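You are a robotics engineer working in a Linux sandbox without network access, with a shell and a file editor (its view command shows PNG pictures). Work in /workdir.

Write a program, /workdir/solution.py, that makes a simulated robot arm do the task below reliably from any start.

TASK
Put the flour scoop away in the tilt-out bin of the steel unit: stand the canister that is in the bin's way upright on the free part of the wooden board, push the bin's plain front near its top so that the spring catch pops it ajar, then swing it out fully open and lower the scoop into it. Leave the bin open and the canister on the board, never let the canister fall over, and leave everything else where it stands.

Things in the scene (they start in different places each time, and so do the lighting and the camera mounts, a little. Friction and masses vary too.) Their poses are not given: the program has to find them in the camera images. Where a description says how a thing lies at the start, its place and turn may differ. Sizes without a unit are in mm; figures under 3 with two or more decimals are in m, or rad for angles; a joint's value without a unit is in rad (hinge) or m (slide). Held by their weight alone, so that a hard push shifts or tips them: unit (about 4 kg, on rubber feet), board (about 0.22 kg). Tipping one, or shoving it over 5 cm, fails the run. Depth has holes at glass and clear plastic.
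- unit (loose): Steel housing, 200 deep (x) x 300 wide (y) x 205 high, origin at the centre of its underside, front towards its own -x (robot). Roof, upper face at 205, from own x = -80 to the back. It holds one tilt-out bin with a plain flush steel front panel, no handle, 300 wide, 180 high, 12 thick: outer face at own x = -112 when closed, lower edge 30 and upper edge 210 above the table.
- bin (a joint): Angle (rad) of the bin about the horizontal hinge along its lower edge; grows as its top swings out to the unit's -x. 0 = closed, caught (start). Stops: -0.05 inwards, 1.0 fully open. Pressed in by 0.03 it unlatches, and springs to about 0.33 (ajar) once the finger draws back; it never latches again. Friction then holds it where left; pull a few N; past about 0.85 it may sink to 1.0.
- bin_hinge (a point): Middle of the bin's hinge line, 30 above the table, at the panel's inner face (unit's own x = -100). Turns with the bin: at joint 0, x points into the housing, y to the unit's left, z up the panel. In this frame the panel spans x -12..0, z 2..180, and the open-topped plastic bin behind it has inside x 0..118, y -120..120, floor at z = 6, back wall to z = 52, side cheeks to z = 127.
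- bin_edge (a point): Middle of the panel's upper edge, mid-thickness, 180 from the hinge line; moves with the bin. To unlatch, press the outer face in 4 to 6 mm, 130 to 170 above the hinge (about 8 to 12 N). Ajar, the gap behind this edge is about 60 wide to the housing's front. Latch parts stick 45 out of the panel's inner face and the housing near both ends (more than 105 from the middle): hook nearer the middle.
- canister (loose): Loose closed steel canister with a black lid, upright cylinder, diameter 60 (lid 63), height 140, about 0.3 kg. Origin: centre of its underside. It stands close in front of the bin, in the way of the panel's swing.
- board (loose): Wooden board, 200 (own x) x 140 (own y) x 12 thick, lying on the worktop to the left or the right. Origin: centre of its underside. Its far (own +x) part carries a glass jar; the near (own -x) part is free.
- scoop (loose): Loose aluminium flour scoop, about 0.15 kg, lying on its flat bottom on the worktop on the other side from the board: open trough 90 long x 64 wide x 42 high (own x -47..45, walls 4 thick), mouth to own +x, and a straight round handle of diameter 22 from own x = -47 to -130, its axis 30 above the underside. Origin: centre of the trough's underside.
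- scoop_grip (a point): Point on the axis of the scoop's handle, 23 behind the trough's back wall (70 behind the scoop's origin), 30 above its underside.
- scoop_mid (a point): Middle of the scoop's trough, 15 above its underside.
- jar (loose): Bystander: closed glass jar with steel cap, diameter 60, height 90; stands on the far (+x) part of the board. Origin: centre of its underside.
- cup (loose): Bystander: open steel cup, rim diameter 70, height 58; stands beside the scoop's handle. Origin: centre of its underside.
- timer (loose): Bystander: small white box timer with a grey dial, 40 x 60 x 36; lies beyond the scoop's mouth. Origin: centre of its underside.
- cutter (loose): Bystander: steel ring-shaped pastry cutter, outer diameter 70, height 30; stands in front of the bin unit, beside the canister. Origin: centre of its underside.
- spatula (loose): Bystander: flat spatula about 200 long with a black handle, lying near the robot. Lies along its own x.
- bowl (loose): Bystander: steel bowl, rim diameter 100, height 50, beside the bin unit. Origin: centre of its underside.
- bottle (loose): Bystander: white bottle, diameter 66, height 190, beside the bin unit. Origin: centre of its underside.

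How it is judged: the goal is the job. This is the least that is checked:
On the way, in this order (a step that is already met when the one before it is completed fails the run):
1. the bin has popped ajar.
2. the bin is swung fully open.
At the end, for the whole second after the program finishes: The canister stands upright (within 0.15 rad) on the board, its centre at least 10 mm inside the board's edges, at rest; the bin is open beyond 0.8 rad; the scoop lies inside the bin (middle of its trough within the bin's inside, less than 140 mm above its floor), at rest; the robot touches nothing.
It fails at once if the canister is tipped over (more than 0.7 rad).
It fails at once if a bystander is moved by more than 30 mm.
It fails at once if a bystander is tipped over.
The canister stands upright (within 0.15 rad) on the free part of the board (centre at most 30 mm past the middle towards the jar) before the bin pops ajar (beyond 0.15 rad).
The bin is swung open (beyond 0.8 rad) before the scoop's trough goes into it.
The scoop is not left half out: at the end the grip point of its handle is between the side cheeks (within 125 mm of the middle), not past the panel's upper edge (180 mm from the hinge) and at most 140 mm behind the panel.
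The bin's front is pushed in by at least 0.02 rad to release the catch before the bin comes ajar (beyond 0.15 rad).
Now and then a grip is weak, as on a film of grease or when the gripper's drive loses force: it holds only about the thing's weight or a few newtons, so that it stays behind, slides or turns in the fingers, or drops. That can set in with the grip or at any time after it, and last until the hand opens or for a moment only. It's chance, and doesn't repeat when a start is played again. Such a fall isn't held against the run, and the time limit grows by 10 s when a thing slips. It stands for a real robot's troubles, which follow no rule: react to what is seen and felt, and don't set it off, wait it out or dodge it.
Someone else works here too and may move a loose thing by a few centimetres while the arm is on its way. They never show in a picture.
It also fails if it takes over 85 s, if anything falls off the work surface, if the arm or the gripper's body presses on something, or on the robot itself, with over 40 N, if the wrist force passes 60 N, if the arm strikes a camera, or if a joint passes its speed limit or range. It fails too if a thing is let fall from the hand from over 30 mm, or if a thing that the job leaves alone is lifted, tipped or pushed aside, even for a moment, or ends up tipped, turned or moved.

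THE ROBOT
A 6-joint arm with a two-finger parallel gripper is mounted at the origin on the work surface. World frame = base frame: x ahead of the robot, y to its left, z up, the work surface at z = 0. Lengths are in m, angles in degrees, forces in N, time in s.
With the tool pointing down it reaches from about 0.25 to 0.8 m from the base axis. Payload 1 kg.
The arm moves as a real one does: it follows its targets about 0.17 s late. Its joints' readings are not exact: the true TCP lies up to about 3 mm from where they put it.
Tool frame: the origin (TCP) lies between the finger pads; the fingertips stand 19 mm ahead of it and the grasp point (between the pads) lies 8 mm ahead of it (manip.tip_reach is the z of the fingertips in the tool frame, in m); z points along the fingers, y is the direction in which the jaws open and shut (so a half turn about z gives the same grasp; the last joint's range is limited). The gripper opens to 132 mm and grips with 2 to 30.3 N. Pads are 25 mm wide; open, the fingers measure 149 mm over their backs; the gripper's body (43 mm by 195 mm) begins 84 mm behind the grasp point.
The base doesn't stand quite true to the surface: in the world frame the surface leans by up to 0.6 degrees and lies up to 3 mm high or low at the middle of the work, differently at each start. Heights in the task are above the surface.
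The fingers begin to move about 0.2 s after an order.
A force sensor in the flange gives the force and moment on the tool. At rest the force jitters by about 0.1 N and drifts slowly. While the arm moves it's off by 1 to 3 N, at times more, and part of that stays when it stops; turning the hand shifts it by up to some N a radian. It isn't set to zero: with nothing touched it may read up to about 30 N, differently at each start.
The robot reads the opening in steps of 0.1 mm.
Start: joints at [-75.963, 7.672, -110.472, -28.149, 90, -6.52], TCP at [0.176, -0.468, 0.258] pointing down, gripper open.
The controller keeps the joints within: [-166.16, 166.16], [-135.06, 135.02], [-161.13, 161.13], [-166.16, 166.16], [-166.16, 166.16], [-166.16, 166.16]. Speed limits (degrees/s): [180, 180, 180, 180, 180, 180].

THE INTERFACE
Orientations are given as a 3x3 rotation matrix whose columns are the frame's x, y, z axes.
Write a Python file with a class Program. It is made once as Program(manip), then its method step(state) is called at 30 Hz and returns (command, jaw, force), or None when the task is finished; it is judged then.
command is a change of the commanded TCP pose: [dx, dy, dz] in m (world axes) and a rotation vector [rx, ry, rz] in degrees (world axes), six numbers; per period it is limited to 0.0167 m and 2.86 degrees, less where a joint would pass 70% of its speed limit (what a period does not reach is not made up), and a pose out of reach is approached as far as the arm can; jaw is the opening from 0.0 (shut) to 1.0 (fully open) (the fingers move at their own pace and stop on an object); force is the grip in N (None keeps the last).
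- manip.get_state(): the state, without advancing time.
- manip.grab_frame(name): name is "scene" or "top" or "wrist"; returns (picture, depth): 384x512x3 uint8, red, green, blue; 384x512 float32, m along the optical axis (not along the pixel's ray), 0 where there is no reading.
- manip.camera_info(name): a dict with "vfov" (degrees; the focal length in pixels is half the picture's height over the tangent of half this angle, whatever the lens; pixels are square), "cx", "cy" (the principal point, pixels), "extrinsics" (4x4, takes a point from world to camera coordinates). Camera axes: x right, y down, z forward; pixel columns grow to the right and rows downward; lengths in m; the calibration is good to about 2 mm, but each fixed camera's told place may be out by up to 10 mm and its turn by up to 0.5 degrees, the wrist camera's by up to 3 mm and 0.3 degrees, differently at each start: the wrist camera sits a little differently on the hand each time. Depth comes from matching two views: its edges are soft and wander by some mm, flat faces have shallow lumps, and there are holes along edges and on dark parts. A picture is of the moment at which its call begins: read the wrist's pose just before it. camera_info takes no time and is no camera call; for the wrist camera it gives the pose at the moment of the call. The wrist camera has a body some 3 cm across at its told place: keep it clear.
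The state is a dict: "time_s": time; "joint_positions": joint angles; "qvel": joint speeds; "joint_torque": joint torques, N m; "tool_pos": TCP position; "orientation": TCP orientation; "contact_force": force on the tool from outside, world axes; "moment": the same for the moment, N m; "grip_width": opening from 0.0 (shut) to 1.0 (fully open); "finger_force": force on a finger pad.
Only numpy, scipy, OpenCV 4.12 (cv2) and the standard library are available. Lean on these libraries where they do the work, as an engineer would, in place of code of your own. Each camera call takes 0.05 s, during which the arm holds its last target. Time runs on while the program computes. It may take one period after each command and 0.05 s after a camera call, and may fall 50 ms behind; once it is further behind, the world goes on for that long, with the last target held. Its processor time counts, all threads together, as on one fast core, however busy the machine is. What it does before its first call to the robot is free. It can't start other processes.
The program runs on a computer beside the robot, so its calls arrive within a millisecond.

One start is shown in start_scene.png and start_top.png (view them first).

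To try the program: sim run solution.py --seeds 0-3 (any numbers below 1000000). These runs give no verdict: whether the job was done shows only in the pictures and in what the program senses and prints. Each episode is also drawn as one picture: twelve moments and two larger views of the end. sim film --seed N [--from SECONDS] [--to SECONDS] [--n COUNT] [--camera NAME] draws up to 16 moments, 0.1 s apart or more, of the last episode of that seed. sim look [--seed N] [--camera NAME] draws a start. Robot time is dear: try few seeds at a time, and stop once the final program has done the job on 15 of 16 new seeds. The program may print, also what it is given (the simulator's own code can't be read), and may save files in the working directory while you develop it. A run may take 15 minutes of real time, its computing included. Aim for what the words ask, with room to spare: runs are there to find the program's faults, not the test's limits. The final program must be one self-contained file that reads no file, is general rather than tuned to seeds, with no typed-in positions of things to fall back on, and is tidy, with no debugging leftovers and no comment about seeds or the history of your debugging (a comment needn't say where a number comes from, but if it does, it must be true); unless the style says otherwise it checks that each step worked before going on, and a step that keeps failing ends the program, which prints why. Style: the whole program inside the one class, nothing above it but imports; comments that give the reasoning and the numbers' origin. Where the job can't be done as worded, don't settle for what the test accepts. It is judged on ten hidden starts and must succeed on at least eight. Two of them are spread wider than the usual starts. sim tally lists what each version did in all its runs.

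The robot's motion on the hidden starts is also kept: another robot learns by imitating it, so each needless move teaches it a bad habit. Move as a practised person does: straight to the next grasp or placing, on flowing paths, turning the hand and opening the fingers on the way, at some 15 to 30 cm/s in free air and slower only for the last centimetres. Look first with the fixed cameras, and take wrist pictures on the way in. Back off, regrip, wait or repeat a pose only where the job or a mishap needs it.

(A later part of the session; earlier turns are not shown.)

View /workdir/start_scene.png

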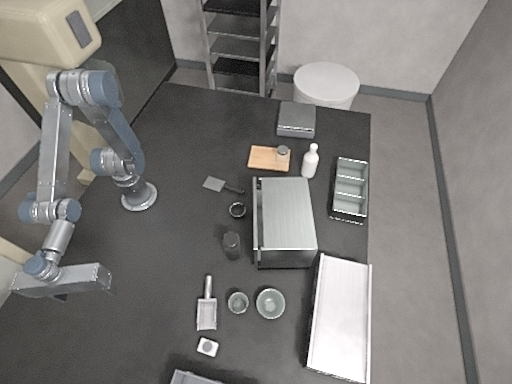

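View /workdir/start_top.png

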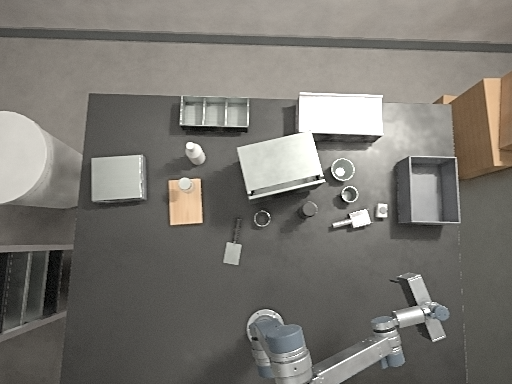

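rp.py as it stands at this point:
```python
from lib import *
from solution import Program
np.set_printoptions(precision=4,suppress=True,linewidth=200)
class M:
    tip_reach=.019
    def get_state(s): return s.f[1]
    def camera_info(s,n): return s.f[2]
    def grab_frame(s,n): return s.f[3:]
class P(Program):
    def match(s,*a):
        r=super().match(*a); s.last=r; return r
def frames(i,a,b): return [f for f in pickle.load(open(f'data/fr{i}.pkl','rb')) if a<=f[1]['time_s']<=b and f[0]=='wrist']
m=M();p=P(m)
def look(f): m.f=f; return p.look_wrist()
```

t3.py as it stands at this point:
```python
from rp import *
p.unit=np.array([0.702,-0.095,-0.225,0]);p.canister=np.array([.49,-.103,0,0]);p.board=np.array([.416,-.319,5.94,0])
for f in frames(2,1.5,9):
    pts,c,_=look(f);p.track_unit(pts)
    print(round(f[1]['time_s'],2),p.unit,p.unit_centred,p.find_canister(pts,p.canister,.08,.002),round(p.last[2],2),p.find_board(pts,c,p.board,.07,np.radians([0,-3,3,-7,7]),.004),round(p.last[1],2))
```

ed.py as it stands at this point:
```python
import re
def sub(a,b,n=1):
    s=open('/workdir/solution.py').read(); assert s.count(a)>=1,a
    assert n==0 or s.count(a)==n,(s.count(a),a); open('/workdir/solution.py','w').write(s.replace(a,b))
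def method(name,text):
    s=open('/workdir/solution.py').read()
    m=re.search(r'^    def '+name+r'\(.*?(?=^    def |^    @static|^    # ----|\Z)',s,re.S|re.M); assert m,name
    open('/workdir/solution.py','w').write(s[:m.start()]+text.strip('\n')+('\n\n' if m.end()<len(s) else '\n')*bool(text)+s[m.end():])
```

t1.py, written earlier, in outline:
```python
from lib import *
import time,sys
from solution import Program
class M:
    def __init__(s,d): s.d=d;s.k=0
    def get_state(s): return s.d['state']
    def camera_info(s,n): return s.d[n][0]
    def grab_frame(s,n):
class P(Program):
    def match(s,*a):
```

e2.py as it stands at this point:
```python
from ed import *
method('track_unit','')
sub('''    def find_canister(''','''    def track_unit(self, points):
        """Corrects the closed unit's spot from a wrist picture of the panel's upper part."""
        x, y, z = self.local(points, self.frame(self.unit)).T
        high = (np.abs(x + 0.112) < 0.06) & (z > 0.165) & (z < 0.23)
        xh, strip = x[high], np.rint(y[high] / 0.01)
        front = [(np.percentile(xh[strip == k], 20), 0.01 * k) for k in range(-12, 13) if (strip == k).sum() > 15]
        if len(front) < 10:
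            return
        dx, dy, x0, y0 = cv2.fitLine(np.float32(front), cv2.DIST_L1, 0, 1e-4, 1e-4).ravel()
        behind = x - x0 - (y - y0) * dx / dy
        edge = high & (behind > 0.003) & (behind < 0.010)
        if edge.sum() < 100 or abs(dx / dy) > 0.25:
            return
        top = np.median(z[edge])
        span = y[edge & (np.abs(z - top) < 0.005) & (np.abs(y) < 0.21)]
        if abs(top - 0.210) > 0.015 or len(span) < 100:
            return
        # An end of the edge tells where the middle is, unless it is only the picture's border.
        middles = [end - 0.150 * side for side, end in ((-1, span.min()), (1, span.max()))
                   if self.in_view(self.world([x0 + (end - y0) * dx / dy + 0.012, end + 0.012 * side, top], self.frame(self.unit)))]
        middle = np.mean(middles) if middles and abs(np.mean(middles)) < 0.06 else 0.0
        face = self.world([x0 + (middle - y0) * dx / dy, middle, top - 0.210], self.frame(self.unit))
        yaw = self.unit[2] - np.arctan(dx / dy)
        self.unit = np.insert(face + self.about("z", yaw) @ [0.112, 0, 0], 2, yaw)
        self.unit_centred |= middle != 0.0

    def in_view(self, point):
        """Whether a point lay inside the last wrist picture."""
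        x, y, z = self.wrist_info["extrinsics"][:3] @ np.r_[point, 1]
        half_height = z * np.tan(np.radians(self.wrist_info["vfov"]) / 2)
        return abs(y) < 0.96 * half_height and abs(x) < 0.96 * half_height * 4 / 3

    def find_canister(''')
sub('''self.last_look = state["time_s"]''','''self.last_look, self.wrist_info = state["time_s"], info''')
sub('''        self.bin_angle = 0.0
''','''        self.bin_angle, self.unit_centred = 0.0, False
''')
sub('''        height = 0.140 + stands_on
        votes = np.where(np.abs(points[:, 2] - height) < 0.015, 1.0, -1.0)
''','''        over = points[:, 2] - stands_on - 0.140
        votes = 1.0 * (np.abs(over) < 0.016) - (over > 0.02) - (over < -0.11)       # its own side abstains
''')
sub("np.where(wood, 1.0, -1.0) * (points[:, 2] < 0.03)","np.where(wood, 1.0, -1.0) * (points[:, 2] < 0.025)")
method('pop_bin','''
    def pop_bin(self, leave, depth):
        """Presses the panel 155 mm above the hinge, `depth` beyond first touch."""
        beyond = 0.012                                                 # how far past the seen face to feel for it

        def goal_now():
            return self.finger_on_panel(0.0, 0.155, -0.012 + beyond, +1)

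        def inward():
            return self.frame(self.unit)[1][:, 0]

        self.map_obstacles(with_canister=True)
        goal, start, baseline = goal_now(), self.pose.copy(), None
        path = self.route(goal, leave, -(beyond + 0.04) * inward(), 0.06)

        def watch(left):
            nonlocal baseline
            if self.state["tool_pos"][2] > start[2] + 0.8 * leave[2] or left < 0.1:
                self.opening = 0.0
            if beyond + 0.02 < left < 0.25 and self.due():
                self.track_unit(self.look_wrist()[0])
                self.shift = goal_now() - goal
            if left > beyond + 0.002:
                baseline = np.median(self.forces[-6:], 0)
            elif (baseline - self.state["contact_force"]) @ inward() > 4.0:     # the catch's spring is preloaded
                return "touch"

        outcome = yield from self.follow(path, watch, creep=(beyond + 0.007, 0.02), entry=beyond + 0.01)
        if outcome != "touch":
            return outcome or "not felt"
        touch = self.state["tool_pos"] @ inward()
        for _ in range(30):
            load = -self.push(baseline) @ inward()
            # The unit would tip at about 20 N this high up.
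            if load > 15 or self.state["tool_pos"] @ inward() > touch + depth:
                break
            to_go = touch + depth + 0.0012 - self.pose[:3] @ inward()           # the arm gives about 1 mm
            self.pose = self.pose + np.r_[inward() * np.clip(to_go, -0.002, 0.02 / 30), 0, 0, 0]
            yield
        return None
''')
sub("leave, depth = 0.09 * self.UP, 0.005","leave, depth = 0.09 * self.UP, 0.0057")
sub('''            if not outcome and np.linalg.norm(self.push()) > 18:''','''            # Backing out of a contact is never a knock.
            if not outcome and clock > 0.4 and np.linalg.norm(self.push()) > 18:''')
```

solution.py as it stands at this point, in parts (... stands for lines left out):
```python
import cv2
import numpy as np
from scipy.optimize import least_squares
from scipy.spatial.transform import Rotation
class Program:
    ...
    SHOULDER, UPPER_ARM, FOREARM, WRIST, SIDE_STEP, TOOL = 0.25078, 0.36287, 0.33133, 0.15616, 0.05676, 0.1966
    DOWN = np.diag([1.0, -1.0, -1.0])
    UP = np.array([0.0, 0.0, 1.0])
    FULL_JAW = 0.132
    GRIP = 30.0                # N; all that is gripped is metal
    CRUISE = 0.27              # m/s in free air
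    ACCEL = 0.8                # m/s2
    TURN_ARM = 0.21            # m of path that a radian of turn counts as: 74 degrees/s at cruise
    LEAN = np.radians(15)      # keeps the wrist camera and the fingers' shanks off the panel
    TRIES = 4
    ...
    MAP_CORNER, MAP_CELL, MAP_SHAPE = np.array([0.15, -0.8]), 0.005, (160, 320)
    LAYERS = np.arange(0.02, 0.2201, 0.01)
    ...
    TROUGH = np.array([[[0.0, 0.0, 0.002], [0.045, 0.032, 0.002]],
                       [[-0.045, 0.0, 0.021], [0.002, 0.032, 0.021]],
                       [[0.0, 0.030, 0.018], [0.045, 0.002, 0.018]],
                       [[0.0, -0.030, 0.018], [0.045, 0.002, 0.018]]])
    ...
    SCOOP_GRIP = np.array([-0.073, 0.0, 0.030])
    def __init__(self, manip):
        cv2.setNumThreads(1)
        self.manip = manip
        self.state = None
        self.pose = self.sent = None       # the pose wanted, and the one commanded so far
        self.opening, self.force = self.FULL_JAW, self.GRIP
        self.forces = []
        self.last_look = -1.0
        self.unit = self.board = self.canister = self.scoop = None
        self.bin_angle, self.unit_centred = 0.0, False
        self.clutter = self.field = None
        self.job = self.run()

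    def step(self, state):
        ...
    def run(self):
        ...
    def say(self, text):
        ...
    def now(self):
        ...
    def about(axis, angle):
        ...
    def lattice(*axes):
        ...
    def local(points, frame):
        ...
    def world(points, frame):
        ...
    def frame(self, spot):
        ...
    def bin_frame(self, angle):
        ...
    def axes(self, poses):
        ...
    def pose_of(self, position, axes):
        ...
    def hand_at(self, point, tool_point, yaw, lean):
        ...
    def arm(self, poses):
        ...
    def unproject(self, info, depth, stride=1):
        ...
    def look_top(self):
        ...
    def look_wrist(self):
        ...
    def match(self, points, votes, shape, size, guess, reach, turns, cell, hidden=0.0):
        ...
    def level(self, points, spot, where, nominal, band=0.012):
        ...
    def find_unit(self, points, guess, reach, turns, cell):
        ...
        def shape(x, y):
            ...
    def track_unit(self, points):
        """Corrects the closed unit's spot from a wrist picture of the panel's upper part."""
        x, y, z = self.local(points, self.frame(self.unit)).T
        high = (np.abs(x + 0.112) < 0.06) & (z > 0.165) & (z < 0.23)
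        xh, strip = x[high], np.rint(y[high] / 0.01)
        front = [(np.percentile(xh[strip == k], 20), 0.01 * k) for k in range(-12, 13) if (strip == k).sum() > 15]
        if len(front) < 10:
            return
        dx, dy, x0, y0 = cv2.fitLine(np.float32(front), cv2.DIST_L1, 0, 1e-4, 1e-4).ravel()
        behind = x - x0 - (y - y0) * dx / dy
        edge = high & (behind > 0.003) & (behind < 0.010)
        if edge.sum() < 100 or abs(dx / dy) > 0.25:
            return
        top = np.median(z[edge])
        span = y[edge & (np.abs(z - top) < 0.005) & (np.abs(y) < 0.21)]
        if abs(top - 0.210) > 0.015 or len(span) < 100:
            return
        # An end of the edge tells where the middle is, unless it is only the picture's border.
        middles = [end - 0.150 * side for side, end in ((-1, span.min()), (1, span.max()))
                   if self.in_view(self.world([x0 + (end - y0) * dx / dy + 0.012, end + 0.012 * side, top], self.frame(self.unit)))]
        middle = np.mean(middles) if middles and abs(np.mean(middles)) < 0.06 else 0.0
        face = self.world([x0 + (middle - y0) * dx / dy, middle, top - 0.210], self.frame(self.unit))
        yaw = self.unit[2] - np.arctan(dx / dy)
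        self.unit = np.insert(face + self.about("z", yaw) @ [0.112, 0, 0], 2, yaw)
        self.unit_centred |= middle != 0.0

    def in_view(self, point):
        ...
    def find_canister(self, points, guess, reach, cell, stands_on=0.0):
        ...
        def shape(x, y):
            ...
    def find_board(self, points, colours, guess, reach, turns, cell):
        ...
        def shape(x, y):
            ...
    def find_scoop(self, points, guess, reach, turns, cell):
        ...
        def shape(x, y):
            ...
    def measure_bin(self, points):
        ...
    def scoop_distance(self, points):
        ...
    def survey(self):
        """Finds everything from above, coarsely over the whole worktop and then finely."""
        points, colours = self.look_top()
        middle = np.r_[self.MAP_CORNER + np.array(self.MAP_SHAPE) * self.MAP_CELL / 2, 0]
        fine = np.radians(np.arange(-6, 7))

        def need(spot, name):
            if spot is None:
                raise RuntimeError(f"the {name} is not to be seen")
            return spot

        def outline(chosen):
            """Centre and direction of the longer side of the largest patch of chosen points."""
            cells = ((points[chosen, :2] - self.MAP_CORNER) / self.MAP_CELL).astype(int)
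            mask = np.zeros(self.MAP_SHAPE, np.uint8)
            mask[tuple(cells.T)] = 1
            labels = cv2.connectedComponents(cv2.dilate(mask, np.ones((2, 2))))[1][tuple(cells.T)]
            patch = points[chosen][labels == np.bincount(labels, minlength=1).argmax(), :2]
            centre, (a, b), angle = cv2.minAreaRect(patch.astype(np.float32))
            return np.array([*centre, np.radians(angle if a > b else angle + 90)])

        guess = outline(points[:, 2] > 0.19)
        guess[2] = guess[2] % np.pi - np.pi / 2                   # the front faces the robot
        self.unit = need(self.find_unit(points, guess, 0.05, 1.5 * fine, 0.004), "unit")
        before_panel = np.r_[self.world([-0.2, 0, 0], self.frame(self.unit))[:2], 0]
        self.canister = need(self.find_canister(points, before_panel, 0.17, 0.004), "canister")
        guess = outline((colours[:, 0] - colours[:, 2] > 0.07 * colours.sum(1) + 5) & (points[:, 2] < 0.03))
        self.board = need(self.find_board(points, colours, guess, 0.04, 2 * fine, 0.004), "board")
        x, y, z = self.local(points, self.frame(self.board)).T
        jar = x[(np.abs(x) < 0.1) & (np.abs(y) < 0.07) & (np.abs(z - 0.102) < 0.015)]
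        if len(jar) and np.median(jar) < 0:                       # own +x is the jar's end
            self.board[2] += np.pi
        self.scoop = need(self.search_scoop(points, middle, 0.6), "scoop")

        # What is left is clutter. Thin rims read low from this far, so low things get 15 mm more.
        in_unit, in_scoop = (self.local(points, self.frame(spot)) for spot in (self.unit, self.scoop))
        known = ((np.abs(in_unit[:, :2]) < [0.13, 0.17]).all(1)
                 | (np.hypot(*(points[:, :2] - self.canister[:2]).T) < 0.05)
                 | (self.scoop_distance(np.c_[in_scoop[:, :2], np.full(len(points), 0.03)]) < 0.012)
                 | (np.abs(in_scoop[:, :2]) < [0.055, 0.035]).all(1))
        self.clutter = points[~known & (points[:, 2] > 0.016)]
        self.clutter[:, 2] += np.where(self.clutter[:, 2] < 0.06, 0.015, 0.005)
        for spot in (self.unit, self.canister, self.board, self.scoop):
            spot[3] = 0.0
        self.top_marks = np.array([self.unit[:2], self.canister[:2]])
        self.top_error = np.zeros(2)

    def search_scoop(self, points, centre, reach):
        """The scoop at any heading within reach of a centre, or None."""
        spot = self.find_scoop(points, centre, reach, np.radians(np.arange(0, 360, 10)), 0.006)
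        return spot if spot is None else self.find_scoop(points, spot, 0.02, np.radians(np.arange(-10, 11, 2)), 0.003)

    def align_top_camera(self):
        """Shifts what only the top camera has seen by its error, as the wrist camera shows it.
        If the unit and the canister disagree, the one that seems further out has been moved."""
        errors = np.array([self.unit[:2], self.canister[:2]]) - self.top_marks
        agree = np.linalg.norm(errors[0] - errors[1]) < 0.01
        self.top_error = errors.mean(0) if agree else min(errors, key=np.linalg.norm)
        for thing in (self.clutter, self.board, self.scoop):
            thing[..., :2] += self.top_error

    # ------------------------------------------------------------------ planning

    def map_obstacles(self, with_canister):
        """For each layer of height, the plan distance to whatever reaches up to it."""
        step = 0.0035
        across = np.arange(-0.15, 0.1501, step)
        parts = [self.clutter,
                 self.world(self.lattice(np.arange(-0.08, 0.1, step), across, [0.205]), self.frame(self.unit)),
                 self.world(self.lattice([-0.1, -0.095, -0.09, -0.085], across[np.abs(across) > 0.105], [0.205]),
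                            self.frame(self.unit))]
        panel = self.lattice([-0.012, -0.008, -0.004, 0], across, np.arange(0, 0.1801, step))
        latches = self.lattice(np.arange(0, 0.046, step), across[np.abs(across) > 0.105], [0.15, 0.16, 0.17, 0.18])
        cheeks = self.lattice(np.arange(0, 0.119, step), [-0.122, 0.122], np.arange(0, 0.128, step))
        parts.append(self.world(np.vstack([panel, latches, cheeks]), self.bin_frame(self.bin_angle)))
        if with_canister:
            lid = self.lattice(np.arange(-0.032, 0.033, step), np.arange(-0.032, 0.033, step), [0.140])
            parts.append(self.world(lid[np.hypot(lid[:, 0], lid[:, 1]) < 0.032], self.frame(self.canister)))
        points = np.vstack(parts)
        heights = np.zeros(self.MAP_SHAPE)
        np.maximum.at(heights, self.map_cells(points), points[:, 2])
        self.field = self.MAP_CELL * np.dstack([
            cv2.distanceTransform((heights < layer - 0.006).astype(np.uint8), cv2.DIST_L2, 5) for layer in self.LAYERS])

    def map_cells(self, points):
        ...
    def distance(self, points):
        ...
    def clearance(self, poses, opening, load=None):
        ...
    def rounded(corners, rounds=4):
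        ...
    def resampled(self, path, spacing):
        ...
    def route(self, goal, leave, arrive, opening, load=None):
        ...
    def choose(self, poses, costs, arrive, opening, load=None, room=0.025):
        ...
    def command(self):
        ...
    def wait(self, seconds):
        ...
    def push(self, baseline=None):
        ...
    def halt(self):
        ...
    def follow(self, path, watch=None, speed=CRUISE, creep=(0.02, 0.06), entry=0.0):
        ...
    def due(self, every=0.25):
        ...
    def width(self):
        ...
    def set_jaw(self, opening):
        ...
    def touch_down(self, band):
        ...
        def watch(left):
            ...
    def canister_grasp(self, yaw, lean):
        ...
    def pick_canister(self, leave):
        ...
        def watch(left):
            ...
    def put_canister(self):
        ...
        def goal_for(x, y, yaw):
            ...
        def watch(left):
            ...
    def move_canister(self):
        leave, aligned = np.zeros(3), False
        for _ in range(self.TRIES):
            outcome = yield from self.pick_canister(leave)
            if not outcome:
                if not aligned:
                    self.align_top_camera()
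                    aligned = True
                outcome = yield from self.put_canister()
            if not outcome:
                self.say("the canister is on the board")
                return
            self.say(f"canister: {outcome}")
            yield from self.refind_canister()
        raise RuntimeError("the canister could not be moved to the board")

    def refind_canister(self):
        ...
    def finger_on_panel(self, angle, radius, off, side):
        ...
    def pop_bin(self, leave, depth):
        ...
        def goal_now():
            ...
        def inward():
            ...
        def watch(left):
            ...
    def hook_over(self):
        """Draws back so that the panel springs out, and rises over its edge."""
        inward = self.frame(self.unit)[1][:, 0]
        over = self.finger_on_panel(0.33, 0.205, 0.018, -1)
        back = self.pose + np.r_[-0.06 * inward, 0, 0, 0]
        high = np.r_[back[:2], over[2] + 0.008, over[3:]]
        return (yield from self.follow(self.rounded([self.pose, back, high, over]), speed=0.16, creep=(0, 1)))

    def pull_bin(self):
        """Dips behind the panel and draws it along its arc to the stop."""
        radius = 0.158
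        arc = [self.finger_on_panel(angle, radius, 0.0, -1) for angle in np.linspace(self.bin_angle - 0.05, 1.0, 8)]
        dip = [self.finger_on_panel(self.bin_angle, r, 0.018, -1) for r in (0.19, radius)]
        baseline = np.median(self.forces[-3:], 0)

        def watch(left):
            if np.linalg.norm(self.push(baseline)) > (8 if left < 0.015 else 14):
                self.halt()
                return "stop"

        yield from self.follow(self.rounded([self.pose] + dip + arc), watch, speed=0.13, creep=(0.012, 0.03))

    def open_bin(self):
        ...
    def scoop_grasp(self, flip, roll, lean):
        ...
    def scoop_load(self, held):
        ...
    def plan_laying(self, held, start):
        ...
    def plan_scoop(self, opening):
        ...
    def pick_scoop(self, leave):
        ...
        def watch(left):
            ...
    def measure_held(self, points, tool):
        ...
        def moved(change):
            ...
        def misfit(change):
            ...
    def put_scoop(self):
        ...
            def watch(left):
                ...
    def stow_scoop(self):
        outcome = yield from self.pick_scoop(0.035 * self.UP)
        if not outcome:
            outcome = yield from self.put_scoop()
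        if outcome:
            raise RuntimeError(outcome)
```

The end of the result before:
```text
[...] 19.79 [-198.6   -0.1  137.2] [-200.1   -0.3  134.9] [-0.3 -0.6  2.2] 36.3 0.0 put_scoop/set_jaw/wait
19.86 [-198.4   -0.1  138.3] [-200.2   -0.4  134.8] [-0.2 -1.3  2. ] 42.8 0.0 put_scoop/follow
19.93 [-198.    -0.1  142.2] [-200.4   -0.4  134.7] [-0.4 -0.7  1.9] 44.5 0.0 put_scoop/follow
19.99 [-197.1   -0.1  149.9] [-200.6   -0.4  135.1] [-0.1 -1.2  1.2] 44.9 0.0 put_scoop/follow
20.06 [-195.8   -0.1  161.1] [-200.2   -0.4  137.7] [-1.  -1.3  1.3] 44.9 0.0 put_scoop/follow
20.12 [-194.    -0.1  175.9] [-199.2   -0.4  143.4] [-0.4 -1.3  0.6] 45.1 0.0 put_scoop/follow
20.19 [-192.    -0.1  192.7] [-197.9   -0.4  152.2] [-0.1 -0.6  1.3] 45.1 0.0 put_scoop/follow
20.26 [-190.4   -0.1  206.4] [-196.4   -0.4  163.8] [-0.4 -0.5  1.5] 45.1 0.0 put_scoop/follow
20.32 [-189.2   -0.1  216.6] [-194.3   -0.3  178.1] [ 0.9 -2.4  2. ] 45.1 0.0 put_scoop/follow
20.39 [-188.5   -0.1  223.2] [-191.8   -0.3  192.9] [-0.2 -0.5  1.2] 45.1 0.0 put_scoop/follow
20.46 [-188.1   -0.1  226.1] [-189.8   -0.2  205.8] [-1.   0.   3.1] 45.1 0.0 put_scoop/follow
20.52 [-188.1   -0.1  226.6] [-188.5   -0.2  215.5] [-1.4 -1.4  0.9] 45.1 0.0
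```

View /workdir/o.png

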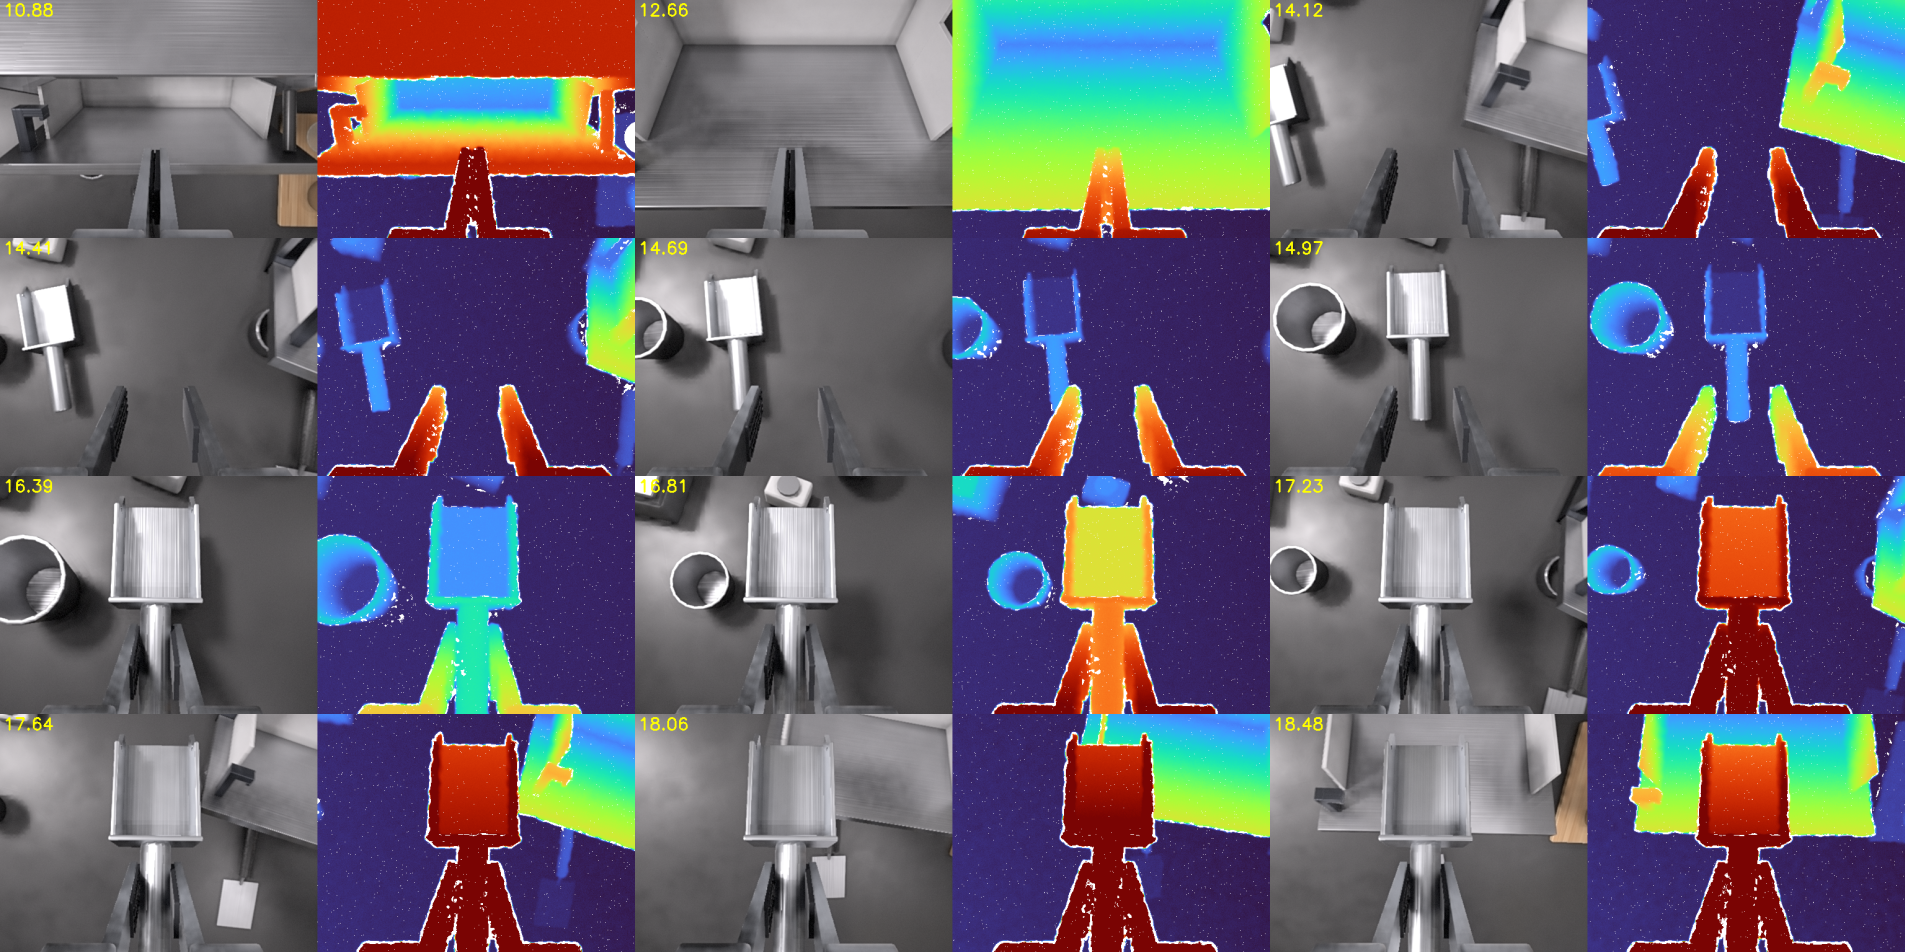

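```bash
cd /workdir; cat > t3.py <<'E'
from rp import *
p.unit=np.array([0.6896,-0.0966,-0.2507,-0.005])
I=np.full((700,1900,3),255,np.uint8)
for v in range(0,1900,30): cv2.line(I,(v,0),(v,700),(230,230,230))
for v in range(0,700,30): cv2.line(I,(0,v),(1900,v),(230,230,230))
cv2.line(I,(0,630),(1900,630),(0,0,255))
for x in(60,1380):cv2.line(I,(x,0),(x,700),(0,0,255))
for f in frames(2,12.6,19):
    pts=look(f)[0];T=p.local(pts,(f[1]['tool_pos'],f[1]['orientation']));pts=pts[(abs(T[:,1])>.05)|(np.linalg.norm(T,axis=1)>.16)]
    L=p.local(pts,p.bin_frame(1.));L=L[(abs(L[:,1])<.16)&(L[:,0]>-.02)&(L[:,0]<.2)&(L[:,2]>-.02)&(L[:,2]<.2)]*3000
    for k,c in((L[:,1]>300,(255,0,0)),(L[:,1]<-300,(0,150,0))): I[(630-L[k,2]).astype(int),(60+L[k,0]).astype(int)]=c
    k=L[:,0]>12;I[(630-L[k,2]).astype(int),(1380-L[k,1]).astype(int)]=0
cv2.imwrite('o.png',I)
E
python3 t3.py
```

View /workdir/o.png

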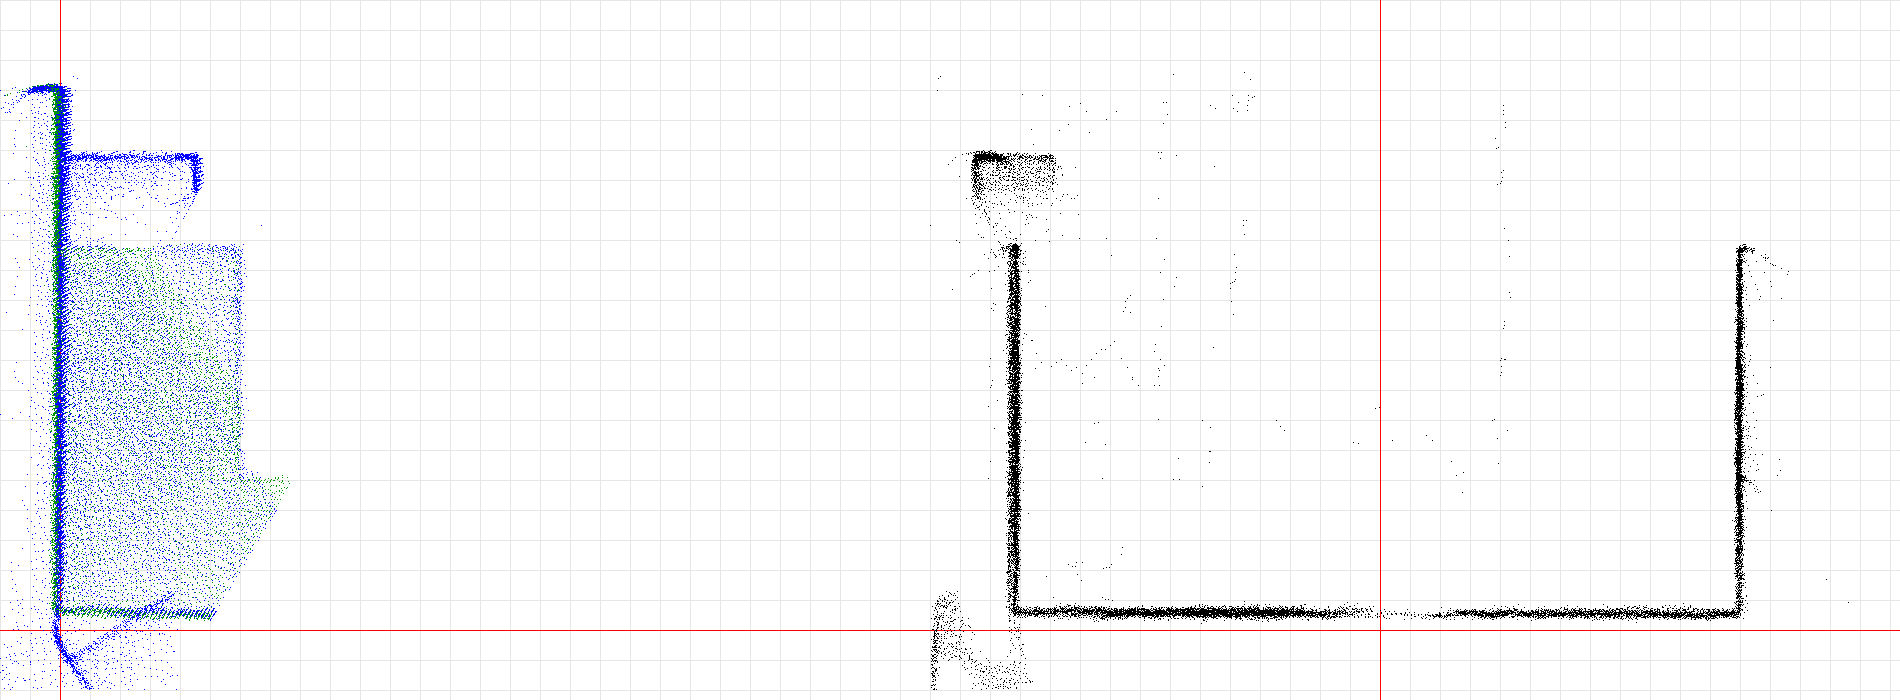

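```bash
cd /workdir; cat > e4.py <<'E'
from ed import *
sub('''        latches = self.lattice(np.arange(0, 0.046, step), across[np.abs(across) > 0.105], [0.15, 0.16, 0.17, 0.18])
        cheeks = self.lattice(np.arange(0, 0.119, step), [-0.122, 0.122], np.arange(0, 0.128, step))
''','''        # As the wrist camera shows them: latch parts up to 158, and cheeks only 60 deep above the back wall.
        latches = self.lattice(np.arange(0, 0.046, step), across[np.abs(np.abs(across) - 0.122) < 0.017], [0.146, 0.152, 0.158])
        cheeks = self.lattice(np.arange(0, 0.119, step), [-0.122, 0.122], np.arange(0, 0.128, step))
        cheeks = cheeks[(cheeks[:, 0] < 0.062) | (cheeks[:, 2] < 0.054)]
''')
sub("parts = [self.clutter,","parts = [self.clutter + np.r_[self.top_error, 0],")
sub('''        span = y[edge & (np.abs(z - top) < 0.005) & (np.abs(y) < 0.21)]
        if abs(top - 0.210) > 0.015 or len(span) < 100:
            return
        # An end of the edge tells where the middle is, unless it is only the picture's border.
        middles = [end - 0.150 * side for side, end in ((-1, span.min()), (1, span.max()))
                   if self.in_view(self.world([x0 + (end - y0) * dx / dy + 0.012, end + 0.012 * side, top], self.frame(self.unit)))]
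''','''        if abs(top - 0.210) > 0.015:
            return
        # An end of the face tells where the middle is, unless it is only the picture's border.
        span = np.sort(y[(z > top - 0.055) & (np.abs(behind) < 0.004)])
        span = max(np.split(span, np.flatnonzero(np.diff(span) > 0.006) + 1), key=len)
        middles = [end - 0.150 * side for side, end in ((-1, span[0]), (1, span[-1])) if self.in_view(
            self.world([x0 + (end - y0) * dx / dy, end + 0.012 * side, top - 0.045], self.frame(self.unit)))]
''')
sub('''        self.unit_centred |= middle != 0.0
''','')
sub("self.bin_angle, self.unit_centred = 0.0, False","self.bin_angle = 0.0")
method('align_top_camera','''
    def align_top_camera(self):
        """Takes the top camera's error from where the wrist camera has since seen the unit. More than
        its mounting allows (10 mm and half a degree) means that the unit has been moved instead."""
        error = self.unit[:2] - self.unit_from_top
        if np.abs(error).max() < 0.025:
            self.scoop[:2] += error - self.top_error
            self.top_error = error
''')
sub("self.top_marks = np.array([self.unit[:2], self.canister[:2]])","self.unit_from_top = self.unit[:2].copy()")
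sub('''        leave, aligned = np.zeros(3), False
''','''        leave = np.zeros(3)
''')
sub('''                if not aligned:
                    self.align_top_camera()
                    aligned = True
''','''                self.align_top_camera()
                self.board[:2] += self.top_error * (not self.board[3])
''')
sub('''        outcome = yield from self.pick_scoop(0.035 * self.UP)''','''        self.align_top_camera()
        outcome = yield from self.pick_scoop(0.035 * self.UP + 0.01 * self.frame(self.unit)[1][:, 0])''')
sub("np.r_[-0.06 * inward, 0, 0, 0]","np.r_[-0.075 * inward, 0, 0, 0]")
sub("self.bin_angle - 0.05, 1.0, 8)","self.bin_angle - 0.05, 0.995, 8)")
E
python3 e4.py; OMP_NUM_THREADS=1 python3 t2.py 0 16 | cut -d'|' -f5-
cat > t4.py <<'E'
from t1 import *
np.set_printoptions(precision=3,suppress=True,linewidth=200)
for i in map(int,sys.argv[1:]):
    d=load(i);p=Program(M(d));p.survey();p.bin_angle=1.;p.map_obstacles(False)
    print(i,'scoop in unit',p.local(p.world(p.SCOOP_GRIP,p.frame(p.scoop)),p.frame(p.unit)),np.degrees(p.scoop[2]-p.unit[2]).round())
    for flip in (0,1):
      for lean in (33,26,18,8,-5,-20):
        o=[]
        for roll in (-34,-24,-12,0,12,24,34):
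            q=p.scoop_grasp(flip,np.radians(roll),np.radians(lean))[0]
            o.append(p.clearance(q[None],.042)[0]*1000)
        print(flip,lean,np.round(o).astype(int))
E
python3 t4.py 3 6 14
```

```text
 GR[ 1  0 26] 41ms | L0.55 z0.20 g8/32 2ms | [-64  -7  81 -19] | L0.68 z0.28 g0/0 13ms | [-167   -8    6]
 GR[  1 -12  -5] 40ms | L0.49 z0.23 g8/21 3ms | [-108  -76   83  101] | L0.62 z0.28 g0/0 12ms | [-161    2   36]
 GR[ 0  0 26] 41ms | L0.52 z0.19 g8/58 1ms | [-117 -105   83   14] | L0.66 z0.28 g0/0 7ms | [ 0  0 -7]
 !!!!there is no room to grasp the scoop
 GR[  0 -12  18] 31ms | L0.47 z0.23 g8/15 3ms | [-115  -85   73   16] | L0.60 z0.28 g0/0 12ms | [ 19  -2 -13]
 GR[ 0  0 26] 41ms | L0.66 z0.20 g8/47 2ms | [ -83  -26  110 -131] | L0.77 z0.28 g0/0 12ms | [13  8 -6]
 GR[  0 -12  18] 25ms | L0.34 z0.20 g8/11 2ms | [-135 -115   87  -27] | L0.50 z0.28 g0/0 8ms | [  7 -10 -15]
 GR[ 0  0 26] 40ms | L0.53 z0.19 g8/44 1ms | [-126  -99   69   50] | L0.66 z0.28 g0/0 7ms | [ 0  0 -7]
 GR[ 1  0 26] 45ms | L0.54 z0.23 g8/18 4ms | [-84 -30  68 -55] | L0.61 z0.28 g0/0 12ms | [-167   -8    6]
 GR[ 0  0 26] 38ms | L0.49 z0.20 g8/43 2ms | [-125 -108  103  -28] | L0.66 z0.28 g0/0 9ms | [-13  -8  -6]
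 GR[  0 -12  26] 37ms | L0.72 z0.19 g8/19 1ms | [-98 -69 117 -98] | L0.85 z0.29 g0/0 9ms | [  9  -8 -22]
 GR[ 0  0 26] 36ms | L0.62 z0.27 g8/57 6ms | [-135 -123   87    7] | L0.64 z0.28 g0/0 8ms | [-13  -8  -6]
 GR[ 1  0 26] 43ms | L0.60 z0.20 g8/41 2ms | [-53   1  88  -3] | L0.69 z0.28 g0/0 10ms | [-167   -8    6]
 GR[  0 -12  26] 36ms | L0.40 z0.20 g8/11 2ms | [-128 -118   79   -5] | L0.56 z0.29 g0/0 9ms | [  9  -8 -22]
 GR[  1 -24  -5] 25ms | L0.59 z0.23 g5/5 9ms | [-82 -34 112 -37] | L0.65 z0.32 g0/0 24ms | [-143    5   33]
 GR[ 0  0 18] 40ms | L0.68 z0.20 g8/18 2ms | [ -58  -18  104 -132] | L0.87 z0.33 g0/0 15ms | [-13  -8 -14]
3 scoop in unit [-0.228  0.203  0.03 ] 25.0
0 33 [-1000 -1000     0     0 -1000 -1000 -1000]
0 26 [-1000 -1000     0     0     0 -1000 -1000]
0 18 [-1000 -1000     0     0     0 -1000 -1000]
0 8 [-1000 -1000     0     0     0 -1000 -1000]
0 -5 [-1000     5     0     0     0    -7 -1000]
0 -20 [-1000 -1000    10     0     0 -1000 -1000]
1 33 [-1000 -1000 -1000 -1000 -1000 -1000 -1000]
1 26 [-1000 -1000 -1000 -1000 -1000 -1000 -1000]
1 18 [-1000 -1000 -1000 -1000 -1000 -1000 -1000]
1 8 [-1000 -1000     0 -1000 -1000 -1000 -1000]
1 -5 [-1000     5     0 -1000 -1000 -1000 -1000]
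1 -20 [-1000 -1000    10 -1000 -1000 -1000 -1000]
6 scoop in unit [-0.333  0.132  0.03 ] 65.0
0 33 [-1000 -1000 -1000 -1000     0 -1000 -1000]
0 26 [-1000 -1000 -1000     0     0 -1000 -1000]
0 18 [-1000 -1000    11     0     0 -1000 -1000]
0 8 [-1000 -1000     5     0     0 -1000 -1000]
0 -5 [-1000     7     0     0     0     0 -1000]
0 -20 [-1000 -1000     0     0     0 -1000 -1000]
1 33 [-1000 -1000 -1000 -1000     0 -1000 -1000]
1 26 [-1000 -1000 -1000     0     0 -1000 -1000]
1 18 [-1000 -1000    11     0     0 -1000 -1000]
1 8 [-1000 -1000     5     0     0 -1000 -1000]
1 -5 [-1000 -1000     0     0     0     0 -1000]
1 -20 [-1000 -1000 -1000     0     0 -1000 -1000]
14 scoop in unit [-0.018 -0.224  0.03 ] 197.0
0 33 [-1000 -1000   -19    -5 -1000 -1000 -1000]
0 26 [-1000 -1000   -12    -1 -1000 -1000 -1000]
0 18 [-1000 -1000     0     0   -25 -1000 -1000]
0 8 [-1000 -1000     0     0   -16 -1000 -1000]
0 -5 [-1000     5     0     0    -8   -38 -1000]
0 -20 [-1000 -1000     0     0    -9 -1000 -1000]
1 33 [-1000 -1000   -19    -5   -38 -1000 -1000]
1 26 [-1000 -1000   -12    -1   -34 -1000 -1000]
1 18 [-1000 -1000     0     0   -25 -1000 -1000]
1 8 [-1000 -1000     0     0   -16 -1000 -1000]
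1 -5 [-1000     5     0     0    -8   -38 -1000]
1 -20 [-1000 -1000     0     0    -9 -1000 -1000]
```

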